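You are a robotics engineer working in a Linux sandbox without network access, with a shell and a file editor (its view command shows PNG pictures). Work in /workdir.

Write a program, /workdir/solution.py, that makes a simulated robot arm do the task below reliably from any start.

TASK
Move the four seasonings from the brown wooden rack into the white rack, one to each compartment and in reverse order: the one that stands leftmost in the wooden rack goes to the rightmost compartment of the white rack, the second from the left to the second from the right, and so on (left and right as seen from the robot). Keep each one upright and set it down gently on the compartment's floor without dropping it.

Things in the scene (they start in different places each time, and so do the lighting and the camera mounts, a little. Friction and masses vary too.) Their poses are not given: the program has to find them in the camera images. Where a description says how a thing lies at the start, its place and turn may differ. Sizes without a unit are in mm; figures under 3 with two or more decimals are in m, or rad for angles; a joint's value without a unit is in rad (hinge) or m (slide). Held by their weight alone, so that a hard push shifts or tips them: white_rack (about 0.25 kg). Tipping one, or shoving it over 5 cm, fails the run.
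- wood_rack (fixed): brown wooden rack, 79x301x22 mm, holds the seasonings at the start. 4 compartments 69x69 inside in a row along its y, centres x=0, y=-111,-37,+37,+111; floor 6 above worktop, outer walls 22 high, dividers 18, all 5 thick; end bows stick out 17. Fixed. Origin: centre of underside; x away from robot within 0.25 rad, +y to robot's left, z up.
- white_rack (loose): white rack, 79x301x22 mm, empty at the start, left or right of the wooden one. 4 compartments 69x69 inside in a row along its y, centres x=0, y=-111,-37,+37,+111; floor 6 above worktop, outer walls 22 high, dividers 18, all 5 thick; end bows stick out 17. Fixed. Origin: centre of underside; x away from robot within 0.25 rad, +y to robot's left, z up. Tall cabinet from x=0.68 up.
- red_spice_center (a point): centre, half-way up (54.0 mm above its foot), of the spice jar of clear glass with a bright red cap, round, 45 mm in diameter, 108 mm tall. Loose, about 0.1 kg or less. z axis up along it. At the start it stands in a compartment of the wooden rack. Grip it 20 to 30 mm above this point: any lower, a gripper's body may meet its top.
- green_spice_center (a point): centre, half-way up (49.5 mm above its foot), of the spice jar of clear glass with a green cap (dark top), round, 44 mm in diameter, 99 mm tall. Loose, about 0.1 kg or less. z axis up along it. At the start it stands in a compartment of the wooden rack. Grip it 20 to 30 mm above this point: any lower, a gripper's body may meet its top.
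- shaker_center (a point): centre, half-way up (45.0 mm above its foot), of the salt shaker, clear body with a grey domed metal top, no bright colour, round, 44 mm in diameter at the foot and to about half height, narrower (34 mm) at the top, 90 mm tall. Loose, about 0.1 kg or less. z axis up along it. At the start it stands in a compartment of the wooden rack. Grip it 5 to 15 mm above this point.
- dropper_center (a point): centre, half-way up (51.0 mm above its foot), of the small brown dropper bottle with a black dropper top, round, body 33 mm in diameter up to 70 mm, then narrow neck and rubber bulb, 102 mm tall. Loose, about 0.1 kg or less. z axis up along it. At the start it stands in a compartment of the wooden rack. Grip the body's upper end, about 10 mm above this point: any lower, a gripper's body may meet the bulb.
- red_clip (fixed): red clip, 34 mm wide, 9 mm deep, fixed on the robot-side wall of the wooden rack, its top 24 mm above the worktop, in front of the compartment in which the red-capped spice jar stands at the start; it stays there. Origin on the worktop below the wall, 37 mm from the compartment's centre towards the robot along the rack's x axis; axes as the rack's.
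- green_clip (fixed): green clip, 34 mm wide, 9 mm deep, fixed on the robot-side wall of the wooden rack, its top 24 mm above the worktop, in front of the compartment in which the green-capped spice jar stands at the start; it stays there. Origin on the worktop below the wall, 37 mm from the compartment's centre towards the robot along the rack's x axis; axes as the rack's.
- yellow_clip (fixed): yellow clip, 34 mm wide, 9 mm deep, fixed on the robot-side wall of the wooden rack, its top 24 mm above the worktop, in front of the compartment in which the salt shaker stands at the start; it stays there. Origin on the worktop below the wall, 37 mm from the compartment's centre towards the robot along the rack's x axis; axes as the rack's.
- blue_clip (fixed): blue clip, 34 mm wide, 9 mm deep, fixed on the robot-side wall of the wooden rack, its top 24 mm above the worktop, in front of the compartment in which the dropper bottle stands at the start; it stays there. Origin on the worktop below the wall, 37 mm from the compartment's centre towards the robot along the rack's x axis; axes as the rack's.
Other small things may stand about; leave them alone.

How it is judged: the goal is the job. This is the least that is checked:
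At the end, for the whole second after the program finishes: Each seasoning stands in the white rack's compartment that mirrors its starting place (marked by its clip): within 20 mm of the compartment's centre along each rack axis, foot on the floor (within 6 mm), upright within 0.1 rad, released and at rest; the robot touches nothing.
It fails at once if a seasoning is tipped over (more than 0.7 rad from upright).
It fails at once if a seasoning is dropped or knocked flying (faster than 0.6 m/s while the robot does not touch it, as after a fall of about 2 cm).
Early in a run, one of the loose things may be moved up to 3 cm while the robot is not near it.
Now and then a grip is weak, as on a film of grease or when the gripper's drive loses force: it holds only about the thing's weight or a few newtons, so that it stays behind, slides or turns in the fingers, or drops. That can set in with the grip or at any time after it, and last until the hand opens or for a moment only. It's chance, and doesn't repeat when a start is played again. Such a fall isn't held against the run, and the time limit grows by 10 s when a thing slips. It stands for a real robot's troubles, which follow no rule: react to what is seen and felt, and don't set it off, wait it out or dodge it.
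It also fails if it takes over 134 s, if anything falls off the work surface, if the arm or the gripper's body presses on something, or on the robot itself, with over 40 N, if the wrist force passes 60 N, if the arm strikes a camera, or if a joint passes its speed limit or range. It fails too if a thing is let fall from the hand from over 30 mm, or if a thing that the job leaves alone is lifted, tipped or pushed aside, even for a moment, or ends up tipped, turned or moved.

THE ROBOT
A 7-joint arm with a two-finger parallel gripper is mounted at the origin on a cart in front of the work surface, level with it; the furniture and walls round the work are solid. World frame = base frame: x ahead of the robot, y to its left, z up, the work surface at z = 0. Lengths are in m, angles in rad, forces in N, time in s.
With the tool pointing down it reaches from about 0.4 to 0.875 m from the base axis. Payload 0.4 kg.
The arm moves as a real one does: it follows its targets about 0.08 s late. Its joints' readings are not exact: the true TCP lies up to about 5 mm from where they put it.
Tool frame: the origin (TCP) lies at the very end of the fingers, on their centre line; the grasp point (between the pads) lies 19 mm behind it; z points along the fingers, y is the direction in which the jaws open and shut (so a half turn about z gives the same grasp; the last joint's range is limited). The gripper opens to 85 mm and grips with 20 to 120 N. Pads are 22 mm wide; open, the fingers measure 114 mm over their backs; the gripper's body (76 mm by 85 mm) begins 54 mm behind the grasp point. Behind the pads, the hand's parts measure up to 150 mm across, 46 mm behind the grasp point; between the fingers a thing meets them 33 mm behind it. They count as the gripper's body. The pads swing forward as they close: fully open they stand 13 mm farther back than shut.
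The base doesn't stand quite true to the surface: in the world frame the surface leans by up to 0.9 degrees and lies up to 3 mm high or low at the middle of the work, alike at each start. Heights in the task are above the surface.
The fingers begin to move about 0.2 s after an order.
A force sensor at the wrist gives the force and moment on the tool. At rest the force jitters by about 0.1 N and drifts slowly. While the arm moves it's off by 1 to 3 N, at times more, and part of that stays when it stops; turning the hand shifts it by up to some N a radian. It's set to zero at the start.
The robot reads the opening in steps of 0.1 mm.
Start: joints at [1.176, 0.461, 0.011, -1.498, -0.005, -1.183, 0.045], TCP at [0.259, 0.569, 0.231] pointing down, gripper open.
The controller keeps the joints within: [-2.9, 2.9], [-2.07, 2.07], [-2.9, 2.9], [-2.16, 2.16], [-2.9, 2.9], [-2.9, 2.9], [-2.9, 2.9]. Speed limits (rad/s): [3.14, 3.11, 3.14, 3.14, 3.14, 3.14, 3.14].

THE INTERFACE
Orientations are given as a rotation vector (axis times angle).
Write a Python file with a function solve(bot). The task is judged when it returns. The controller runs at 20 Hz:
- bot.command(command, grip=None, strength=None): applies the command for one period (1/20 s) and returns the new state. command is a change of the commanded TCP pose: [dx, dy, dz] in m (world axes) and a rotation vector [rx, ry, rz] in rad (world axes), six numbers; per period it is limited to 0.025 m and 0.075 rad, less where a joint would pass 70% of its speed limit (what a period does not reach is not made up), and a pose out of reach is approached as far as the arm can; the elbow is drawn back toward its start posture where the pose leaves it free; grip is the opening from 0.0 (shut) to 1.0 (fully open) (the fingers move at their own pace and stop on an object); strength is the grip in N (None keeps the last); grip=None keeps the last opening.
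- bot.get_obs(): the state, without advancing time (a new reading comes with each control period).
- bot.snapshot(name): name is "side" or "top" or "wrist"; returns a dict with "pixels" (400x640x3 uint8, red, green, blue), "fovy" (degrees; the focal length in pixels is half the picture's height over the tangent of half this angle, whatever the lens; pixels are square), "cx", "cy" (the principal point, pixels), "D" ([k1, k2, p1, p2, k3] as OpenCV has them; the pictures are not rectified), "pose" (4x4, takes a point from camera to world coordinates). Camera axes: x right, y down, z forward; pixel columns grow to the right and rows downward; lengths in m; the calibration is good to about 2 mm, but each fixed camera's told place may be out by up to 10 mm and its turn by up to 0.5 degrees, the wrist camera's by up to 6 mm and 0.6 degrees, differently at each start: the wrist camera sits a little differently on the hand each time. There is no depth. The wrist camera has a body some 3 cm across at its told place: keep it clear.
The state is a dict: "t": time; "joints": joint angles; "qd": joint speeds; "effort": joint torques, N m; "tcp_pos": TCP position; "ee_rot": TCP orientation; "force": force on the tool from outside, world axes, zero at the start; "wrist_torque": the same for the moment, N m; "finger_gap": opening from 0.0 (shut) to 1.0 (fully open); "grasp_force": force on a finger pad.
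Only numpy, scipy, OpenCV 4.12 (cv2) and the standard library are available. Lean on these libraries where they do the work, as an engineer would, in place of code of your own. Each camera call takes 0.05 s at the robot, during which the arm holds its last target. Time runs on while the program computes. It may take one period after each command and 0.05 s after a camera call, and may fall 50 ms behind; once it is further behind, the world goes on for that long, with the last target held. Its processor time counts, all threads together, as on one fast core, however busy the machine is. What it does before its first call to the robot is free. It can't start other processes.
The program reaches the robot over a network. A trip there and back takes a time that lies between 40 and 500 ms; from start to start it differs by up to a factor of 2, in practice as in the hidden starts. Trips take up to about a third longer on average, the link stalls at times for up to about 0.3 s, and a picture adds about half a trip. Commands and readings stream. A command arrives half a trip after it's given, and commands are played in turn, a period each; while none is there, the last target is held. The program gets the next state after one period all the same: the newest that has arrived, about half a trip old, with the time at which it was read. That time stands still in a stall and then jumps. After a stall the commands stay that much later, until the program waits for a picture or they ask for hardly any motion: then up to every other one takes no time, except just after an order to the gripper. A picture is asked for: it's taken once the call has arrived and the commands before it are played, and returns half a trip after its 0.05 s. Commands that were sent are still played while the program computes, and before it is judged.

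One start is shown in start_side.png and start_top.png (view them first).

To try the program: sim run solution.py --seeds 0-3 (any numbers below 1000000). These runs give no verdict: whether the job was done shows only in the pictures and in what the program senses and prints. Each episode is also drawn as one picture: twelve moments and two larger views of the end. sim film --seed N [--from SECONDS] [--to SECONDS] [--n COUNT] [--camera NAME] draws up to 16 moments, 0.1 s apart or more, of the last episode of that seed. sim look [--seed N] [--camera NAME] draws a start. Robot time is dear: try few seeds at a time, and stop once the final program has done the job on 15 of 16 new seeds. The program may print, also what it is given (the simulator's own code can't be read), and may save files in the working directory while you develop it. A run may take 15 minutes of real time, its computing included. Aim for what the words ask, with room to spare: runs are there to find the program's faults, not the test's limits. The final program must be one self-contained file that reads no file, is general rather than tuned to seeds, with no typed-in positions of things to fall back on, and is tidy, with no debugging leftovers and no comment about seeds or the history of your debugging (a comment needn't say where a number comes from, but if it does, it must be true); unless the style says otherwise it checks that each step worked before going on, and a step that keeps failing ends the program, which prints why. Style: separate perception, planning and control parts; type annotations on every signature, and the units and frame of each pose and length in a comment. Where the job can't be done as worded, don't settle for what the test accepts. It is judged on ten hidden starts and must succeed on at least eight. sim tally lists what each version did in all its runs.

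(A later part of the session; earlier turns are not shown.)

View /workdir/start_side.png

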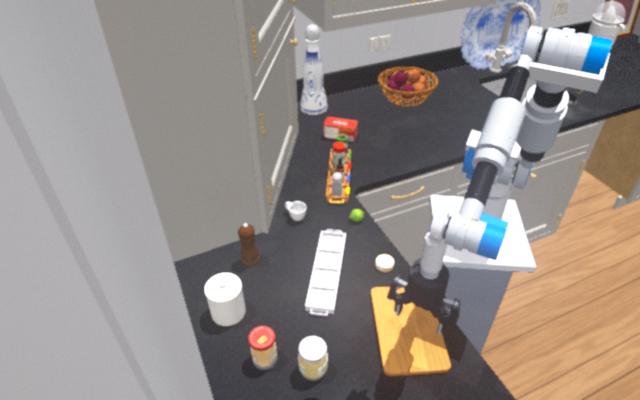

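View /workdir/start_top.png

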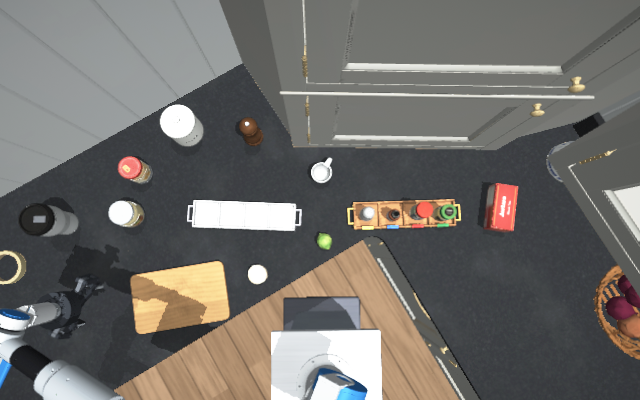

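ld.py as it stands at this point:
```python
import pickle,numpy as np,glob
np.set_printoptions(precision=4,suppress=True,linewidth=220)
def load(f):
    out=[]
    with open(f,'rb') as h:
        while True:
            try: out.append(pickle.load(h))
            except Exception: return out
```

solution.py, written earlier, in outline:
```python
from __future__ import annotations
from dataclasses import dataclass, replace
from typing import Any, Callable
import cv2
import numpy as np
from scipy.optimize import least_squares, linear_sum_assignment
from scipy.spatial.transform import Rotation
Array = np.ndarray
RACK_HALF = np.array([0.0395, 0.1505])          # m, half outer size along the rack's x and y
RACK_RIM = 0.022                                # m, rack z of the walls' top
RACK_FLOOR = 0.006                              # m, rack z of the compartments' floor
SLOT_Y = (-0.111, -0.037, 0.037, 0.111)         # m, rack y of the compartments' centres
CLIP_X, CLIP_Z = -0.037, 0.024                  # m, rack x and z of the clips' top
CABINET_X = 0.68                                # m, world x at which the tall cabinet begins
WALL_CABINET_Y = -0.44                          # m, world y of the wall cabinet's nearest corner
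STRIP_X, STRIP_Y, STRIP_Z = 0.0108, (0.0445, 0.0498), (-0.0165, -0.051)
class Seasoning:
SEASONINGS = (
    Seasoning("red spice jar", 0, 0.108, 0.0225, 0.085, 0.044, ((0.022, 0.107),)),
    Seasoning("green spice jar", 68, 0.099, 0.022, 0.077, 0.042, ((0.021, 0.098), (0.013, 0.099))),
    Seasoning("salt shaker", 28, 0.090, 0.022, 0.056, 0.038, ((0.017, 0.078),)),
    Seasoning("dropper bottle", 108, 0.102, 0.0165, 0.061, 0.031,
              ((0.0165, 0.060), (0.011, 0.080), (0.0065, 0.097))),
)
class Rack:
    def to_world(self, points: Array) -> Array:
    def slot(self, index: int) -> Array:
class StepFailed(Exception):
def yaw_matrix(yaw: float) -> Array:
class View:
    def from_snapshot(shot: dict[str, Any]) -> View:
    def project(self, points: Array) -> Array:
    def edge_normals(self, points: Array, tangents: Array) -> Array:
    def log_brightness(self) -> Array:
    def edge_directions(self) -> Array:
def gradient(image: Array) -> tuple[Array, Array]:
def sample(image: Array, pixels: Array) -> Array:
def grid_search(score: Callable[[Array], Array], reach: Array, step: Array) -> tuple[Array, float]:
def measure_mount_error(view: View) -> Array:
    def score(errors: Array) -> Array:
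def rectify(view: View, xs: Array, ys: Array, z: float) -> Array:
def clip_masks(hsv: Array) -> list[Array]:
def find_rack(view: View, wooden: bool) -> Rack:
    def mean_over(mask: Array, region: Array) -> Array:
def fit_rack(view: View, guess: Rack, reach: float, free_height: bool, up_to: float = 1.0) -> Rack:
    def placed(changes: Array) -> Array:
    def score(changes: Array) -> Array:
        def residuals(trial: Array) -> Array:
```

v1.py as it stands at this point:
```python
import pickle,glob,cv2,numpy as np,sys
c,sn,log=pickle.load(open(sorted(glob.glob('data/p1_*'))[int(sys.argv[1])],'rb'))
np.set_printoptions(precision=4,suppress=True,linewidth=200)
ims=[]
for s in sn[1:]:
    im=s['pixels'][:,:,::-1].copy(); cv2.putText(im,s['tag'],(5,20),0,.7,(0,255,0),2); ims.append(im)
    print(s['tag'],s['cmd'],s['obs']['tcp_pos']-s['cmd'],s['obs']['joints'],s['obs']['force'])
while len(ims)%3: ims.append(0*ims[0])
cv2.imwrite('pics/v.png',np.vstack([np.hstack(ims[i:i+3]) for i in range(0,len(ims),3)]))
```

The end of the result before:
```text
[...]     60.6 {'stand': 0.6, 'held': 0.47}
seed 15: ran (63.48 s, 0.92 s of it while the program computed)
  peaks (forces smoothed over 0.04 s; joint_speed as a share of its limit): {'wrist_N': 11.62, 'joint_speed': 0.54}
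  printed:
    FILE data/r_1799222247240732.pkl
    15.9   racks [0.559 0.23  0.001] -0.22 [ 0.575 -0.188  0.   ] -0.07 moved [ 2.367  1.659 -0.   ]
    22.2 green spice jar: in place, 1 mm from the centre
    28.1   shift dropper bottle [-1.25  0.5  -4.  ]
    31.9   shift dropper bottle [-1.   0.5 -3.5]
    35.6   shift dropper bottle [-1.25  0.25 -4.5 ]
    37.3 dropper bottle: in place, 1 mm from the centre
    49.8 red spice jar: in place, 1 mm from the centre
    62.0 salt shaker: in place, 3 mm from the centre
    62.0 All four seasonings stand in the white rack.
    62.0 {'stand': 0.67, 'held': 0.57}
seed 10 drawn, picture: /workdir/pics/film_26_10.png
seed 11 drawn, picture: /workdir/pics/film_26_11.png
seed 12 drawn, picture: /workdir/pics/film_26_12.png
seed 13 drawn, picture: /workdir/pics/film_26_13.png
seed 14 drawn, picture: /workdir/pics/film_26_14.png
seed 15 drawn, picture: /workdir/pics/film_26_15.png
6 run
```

```bash
cd /workdir; cat > rp.py <<'E'
from ld import *
import solution as S, cv2
from solution import *
def views(f):
    L=load(f); sn=[e for e in L if e[0]=='s']
    def tp(o):
        T=np.eye(4);T[:3,:3]=Rotation.from_rotvec(o['ee_rot']).as_matrix();T[:3,3]=o['tcp_pos'];return T
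    v=View.from_snapshot(sn[0][2]); told=np.linalg.inv(tp(sn[0][3]))@v.pose; m=told.copy(); m[:3,3]+=measure_mount_error(replace(v,pose=told))
    out=[]
    for e in sn:
        if e[1]=='wrist':
            v=View.from_snapshot(e[2]); T=v.pose@np.linalg.inv(told); out.append((e[3],replace(v,pose=T@m),(T@[0,0,-.019,1])[:3],np.arctan2(T[1,0],T[0,0])))
    return L,out
def draw(v,th,foot):
    im=v.rgb[:,:,::-1].copy(); im=cv2.resize(im,None,fx=2,fy=2,interpolation=cv2.INTER_CUBIC)
    a=np.linspace(0,6.283,24)
    for r,z in th.rings:
        for p in v.project(foot+np.c_[r*np.cos(a),r*np.sin(a),z+0*a]): cv2.circle(im,tuple((p*2+.5).round().astype(int)),1,(255,0,255),-1)
    return im[400:800,450:850]
E
python3 - <<'E'
from rp import *
ims=[]
for f in sorted(glob.glob('data/r_*')):
    L,V=views(f)
    C=[e[3] for e in L if e[0]=='c']; k=np.argmax([abs(o['qd']).max() for o in C]); print(f,C[k]['t'],C[k]['qd'],'q4 min',min(o['joints'][3] for o in C),'q7',max(abs(o['joints'][6]) for o in C))
    for o,v,g,yaw in V:
        if .015<o['finger_gap']*.085<.046:
            th=min(SEASONINGS,key=lambda t:abs({.044:.0437,.042:.0421,.038:.0365,.031:.0305}[t.grip_width]-o['finger_gap']*.085))
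            p,q=locate_held(v,th,above(g,-th.grip_height),yaw)
            if q<.57: print(th.name,o['t'],q); ims.append(draw(v,th,p))
        if ('108372' in f and abs(o['t']-35.5)<.3) or ('240732' in f and abs(o['t']-62)<.3):
            p,q=locate_standing(v,SEASONINGS[2],above(g,-LOOK_HEIGHT),.022); ims.insert(0,draw(v,SEASONINGS[2],p)); print(q)
    if '108372' in f:
        for o in C:
            if 54.3<o['t']<55.6: print(round(o['t'],2),round(o['tcp_pos'][2],4),round(o['finger_gap']*85,2),round(o['grasp_force'],1),o['force'].round(1))
ims=(ims+[0*ims[0]]*8)[:8]
cv2.imwrite('pics/v.png',np.vstack([np.hstack(ims[:4]),np.hstack(ims[4:])]))
E
```

View /workdir/pics/v.png

```text
data/r_1799222153107676.pkl 7.375 [ 0.7567  0.2423  0.1051  0.0026 -0.6566  0.117   2.1251] q4 min -2.070492527215681 q7 1.8998009618288278
data/r_1799222153107782.pkl 7.675 [ 0.6563  0.3783 -0.2916  0.001  -0.3162  0.1658  1.7729] q4 min -1.9161870608443436 q7 2.1576268191662162
dropper bottle 16.1 0.5585148433101033
data/r_1799222153108372.pkl 7.675 [ 0.4259  0.5344 -0.1381  0.0327 -0.0676  0.1079  1.5247] q4 min -2.031877264379529 q7 2.245269356100665
0.7501562375671301
54.33 0.0748 63.03 0.0 [-0.1  0.3  0.5]
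54.38 0.0748 63.03 0.0 [-0.2  0.4  0.4]
54.43 0.0748 63.03 0.0 [-0.1  0.5  0.5]
54.48 0.0748 63.03 0.0 [-0.2  0.6  0.3]
54.53 0.0748 58.31 0.0 [-0.3  0.5  0.3]
54.58 0.0748 51.17 0.0 [-0.   0.3  0.3]
54.63 0.0748 43.83 24.5 [-1.2  1.9  8.6]
54.68 0.0749 43.63 40.9 [-0.5  0.1  5.7]
54.73 0.0749 43.63 41.0 [-0.3  0.3  5.5]
54.78 0.0749 43.63 41.0 [-0.1  0.5  5.4]
54.83 0.0749 43.63 41.0 [-0.1  0.8  5.5]
54.88 0.0749 43.63 41.0 [-0.1  0.7  5.3]
55.08 0.0749 43.63 41.0 [-0.1  0.7  5.4]
55.12 0.0749 43.63 41.0 [-0.2  0.9  5.3]
55.17 0.0749 43.63 41.0 [0.3 0.7 5.1]
55.23 0.0751 43.63 40.8 [ 0.   0.5 -1.9]
55.27 0.0767 43.63 40.8 [-0.3  0.2 -2.1]
55.33 0.0797 43.63 40.8 [-0.5  0.7 -1.6]
55.38 0.0828 43.83 31.8 [-0.7  1.  -0.6]
55.42 0.0852 44.13 11.9 [ 0.2 -0.2 -0.6]
55.48 0.0863 44.23 9.9 [ 0.2  0.1 -0.6]
55.52 0.0865 43.53 43.9 [ 0.1 -0.  -1.5]
data/r_1799222153168443.pkl 7.6333 [ 0.6355  0.2292  0.0994  0.0011 -0.3926 -0.0032  1.5629] q4 min -1.9690468254985802 q7 2.0588976362745326
data/r_1799222246004738.pkl 7.0917 [ 0.7136  0.3059 -0.283  -0.0932 -0.4176  0.2973  1.8854] q4 min -1.9776394097535768 q7 2.035106439504553
dropper bottle 13.55 0.45593171248658115
dropper bottle 15.3667 0.4731142002613287
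dropper bottle 17.9833 0.49129102037441125
data/r_1799222247240732.pkl 7.8083 [ 0.7175  0.2023  0.0239  0.0008 -0.4582 -0.0016  1.6937] q4 min -1.9281914273260667 q7 2.023860587887104
0.7303372326876646
```

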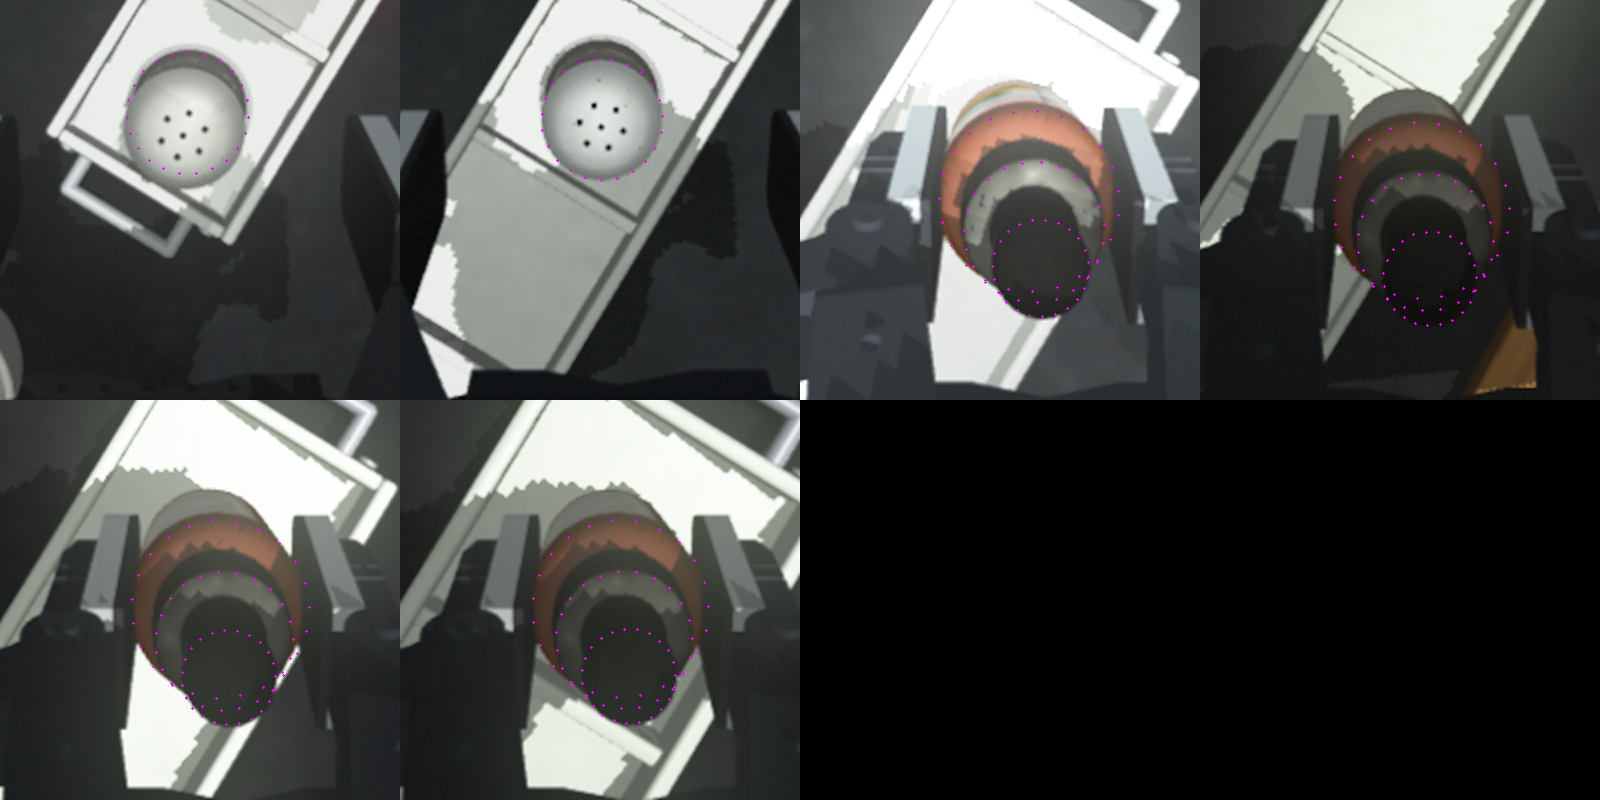

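```bash
cd /workdir; cat > rings.py <<'E'
from rp import *
W={.044:.0437,.042:.0421,.038:.0365,.031:.0305}
held={t:[] for t in SEASONINGS}; stand={t:[] for t in SEASONINGS}
for f in sorted(glob.glob('data/r_*')):
    L,V=views(f); seen=set()
    for k,(o,v,g,yaw) in enumerate(V):
        if .015<o['finger_gap']*.085<.046:
            th=min(SEASONINGS,key=lambda t:abs(W[t.grip_width]-o['finger_gap']*.085))
            if th not in seen: seen.add(th); z0=V[k-1][2][2]-LOOK_HEIGHT; stand[th].append((V[k-1][1],above(g,-th.grip_height)))
            held[th].append((v,above(g,-th.grip_height),yaw))
            if k+1<len(V) and V[k+1][0]['finger_gap']*.085>.046: stand[th].append((V[k+1][1],above(g,-th.grip_height)))
pickle.dump((held,stand),open('data/hs.pkl','wb'))
rs=np.arange(4,24,.25)*1e-3; zs=np.arange(0,112,1)*1e-3
a=np.linspace(0,2*np.pi,48,endpoint=False); c=np.c_[np.cos(a),np.sin(a),0*a]
maps=[]
for th in SEASONINGS:
    row=[]
    for data in (held[th],stand[th]):
        M=0
        for d in data:
            v=d[0]; p=match_rings(v,th,d[1],np.eye(3)[:2],np.full(2,.002),np.full(2,.001))[0]
            P=p+rs[None,:,None,None]*c+zs[:,None,None,None]*np.array([0,0,1])
            nx,ny=v.edge_normals(P[50,50],np.cross([0,0,1],c)).T
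            M=M+(sample(v.edge_directions(),v.project(P.reshape(-1,48,3)))*np.c_[nx*nx-ny*ny,2*nx*ny]).sum(2).mean(1).reshape(len(zs),-1)/len(data)
        row.append(M)
    M=(row[0]+row[1])/2
    pk=np.argwhere((M==cv2.dilate(M,np.ones((9,5))))&(M>.4)); print(th.name,[(float(rs[j]*1e3),float(zs[i]*1e3),round(float(row[0][i,j]),2),round(float(row[1][i,j]),2)) for i,j in pk])
    maps.append(np.vstack([r[::-1] for r in row]))
cv2.imwrite('pics/v.png',cv2.applyColorMap(cv2.resize((np.hstack(maps).clip(0,1)*255).astype('u1'),None,fx=4,fy=4),cv2.COLORMAP_TURBO))
E
python3 rings.py
```

View /workdir/pics/v.png

```text
red spice jar [(21.750000000000004, 107.0, 0.78, 0.7)]
green spice jar [(21.0, 98.0, 0.72, 0.77), (13.000000000000002, 99.0, 0.62, 0.71)]
salt shaker [(20.5, 34.0, 0.4, 0.52), (21.5, 55.0, 0.41, 0.48), (16.75, 78.0, 0.8, 0.74), (13.25, 87.00000000000001, 0.43, 0.45)]
dropper bottle [(16.25, 60.0, 0.48, 0.82), (12.0, 74.0, 0.52, 0.7), (13.25, 78.0, 0.46, 0.62), (10.75, 80.0, 0.62, 0.69), (6.75, 82.0, 0.49, 0.54), (6.500000000000001, 97.0, 0.62, 0.7)]
```

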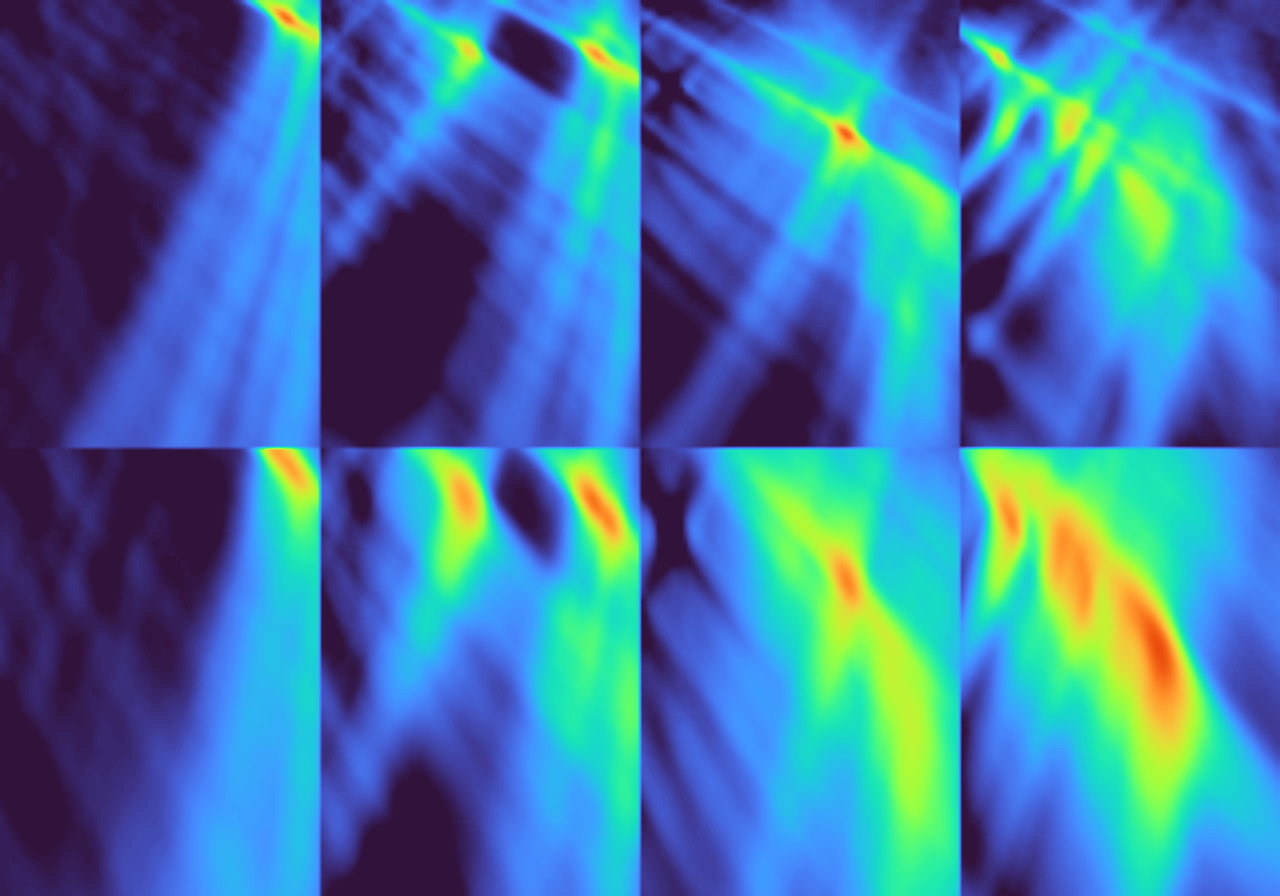

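```bash
cd /workdir; cat > rings2.py <<'E'
from rp import *
held,stand=pickle.load(open('data/hs.pkl','rb'))
red,green,sh,dr=SEASONINGS
def ev(th,rings):
    t=replace(th,rings=tuple((r*1e-3,z*1e-3) for r,z in rings))
    H=[locate_held(v,t,p,y) for v,p,y in held[th]]; d=np.array([(h[0]-p)@yaw_matrix(y) for h,(v,p,y) in zip(H,held[th])])*1e3
    St=[locate_standing(v,t,p,.022) for v,p in stand[th]]; e=np.array([np.linalg.norm(s[0]-p) for s,(v,p) in zip(St,stand[th])])*1e3
    N=[locate_standing(v,t,p,.022)[1] for o in SEASONINGS if o!=th for v,p in stand[o][:4]]
    N2=[locate_standing(v,t,p+[0,.074,0],.022)[1] for v,p in stand[th]]
    print(th.name[:6],rings,'held z',np.percentile(d[:,2],[0,10,50,90,100]).round(1),'x',d[:,0].min().round(1),d[:,0].max().round(1),'q',round(min(h[1] for h in H),2),'| stand',e.max().round(1),'q',round(min(s[1] for s in St),2),'neg',round(max(N),2),round(max(N2),2))
ev(red,[(21.75,107)]);ev(green,[(21,98),(13,99)])
for r in ([(16.75,78)],[(16.75,78),(20.5,34)],[(16.75,78),(16.75,78),(20.5,34)],[(16.75,78),(16.75,78),(.9,90)],[(16.75,78),(16.75,78),(.9,90),(20.5,34)]): ev(sh,r)
for r in ([(16.5,60),(11,80),(6.5,97)],[(16.25,60),(10.75,80),(6.5,97)],[(16.25,60),(12,74),(10.75,80),(6.5,97)],[(16.25,60),(12,74),(10.75,80),(6.75,82),(6.5,97)]): ev(dr,r)
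E
python3 rings2.py
```

```text
red sp [(21.75, 107)] held z [-5.  -3.6 -0.   0.8  1. ] x -1.8 0.8 q 0.8 | stand 2.0 q 0.61 neg 0.6 0.32
green  [(21, 98), (13, 99)] held z [-1.  -1.   0.2  3.2  3.5] x -0.3 1.5 q 0.68 | stand 1.1 q 0.69 neg 0.49 0.25
salt s [(16.75, 78)] held z [-1.  -1.  -0.   1.3  2. ] x -0.0 1.5 q 0.74 | stand 6.5 q 0.66 neg 0.72 0.39
salt s [(16.75, 78), (20.5, 34)] held z [-1.  -0.8 -0.   1.5  2. ] x -0.3 1.3 q 0.54 | stand 2.0 q 0.56 neg 0.52 0.22
salt s [(16.75, 78), (16.75, 78), (20.5, 34)] held z [-1.  -0.5 -0.   1.5  2. ] x -0.0 1.5 q 0.6 | stand 2.0 q 0.61 neg 0.56 0.25
salt s [(16.75, 78), (16.75, 78), (0.9, 90)] held z [-1.  -1.  -0.   1.3  2. ] x -0.0 1.3 q 0.74 | stand 4.1 q 0.67 neg 0.48 0.27
salt s [(16.75, 78), (16.75, 78), (0.9, 90), (20.5, 34)] held z [-2.  -0.5 -0.   2.   2.5] x -0.3 1.3 q 0.63 | stand 2.1 q 0.63 neg 0.44 0.2
droppe [(16.5, 60), (11, 80), (6.5, 97)] held z [-8. -7. -4. -2. -0.] x -2.8 -0.5 q 0.46 | stand 1.3 q 0.6 neg 0.41 0.28
droppe [(16.25, 60), (10.75, 80), (6.5, 97)] held z [-6.5 -4.7 -2.5 -0.  -0. ] x -2.3 -0.2 q 0.47 | stand 1.5 q 0.58 neg 0.42 0.27
droppe [(16.25, 60), (12, 74), (10.75, 80), (6.5, 97)] held z [-9.  -8.2 -2.  -0.  -0. ] x -3.8 -0.0 q 0.45 | stand 1.7 q 0.6 neg 0.45 0.28
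droppe [(16.25, 60), (12, 74), (10.75, 80), (6.75, 82), (6.5, 97)] held z [-2.5 -2.2 -1.  -0.   1. ] x -0.8 -0.0 q 0.46 | stand 1.7 q 0.56 neg 0.41 0.23
```

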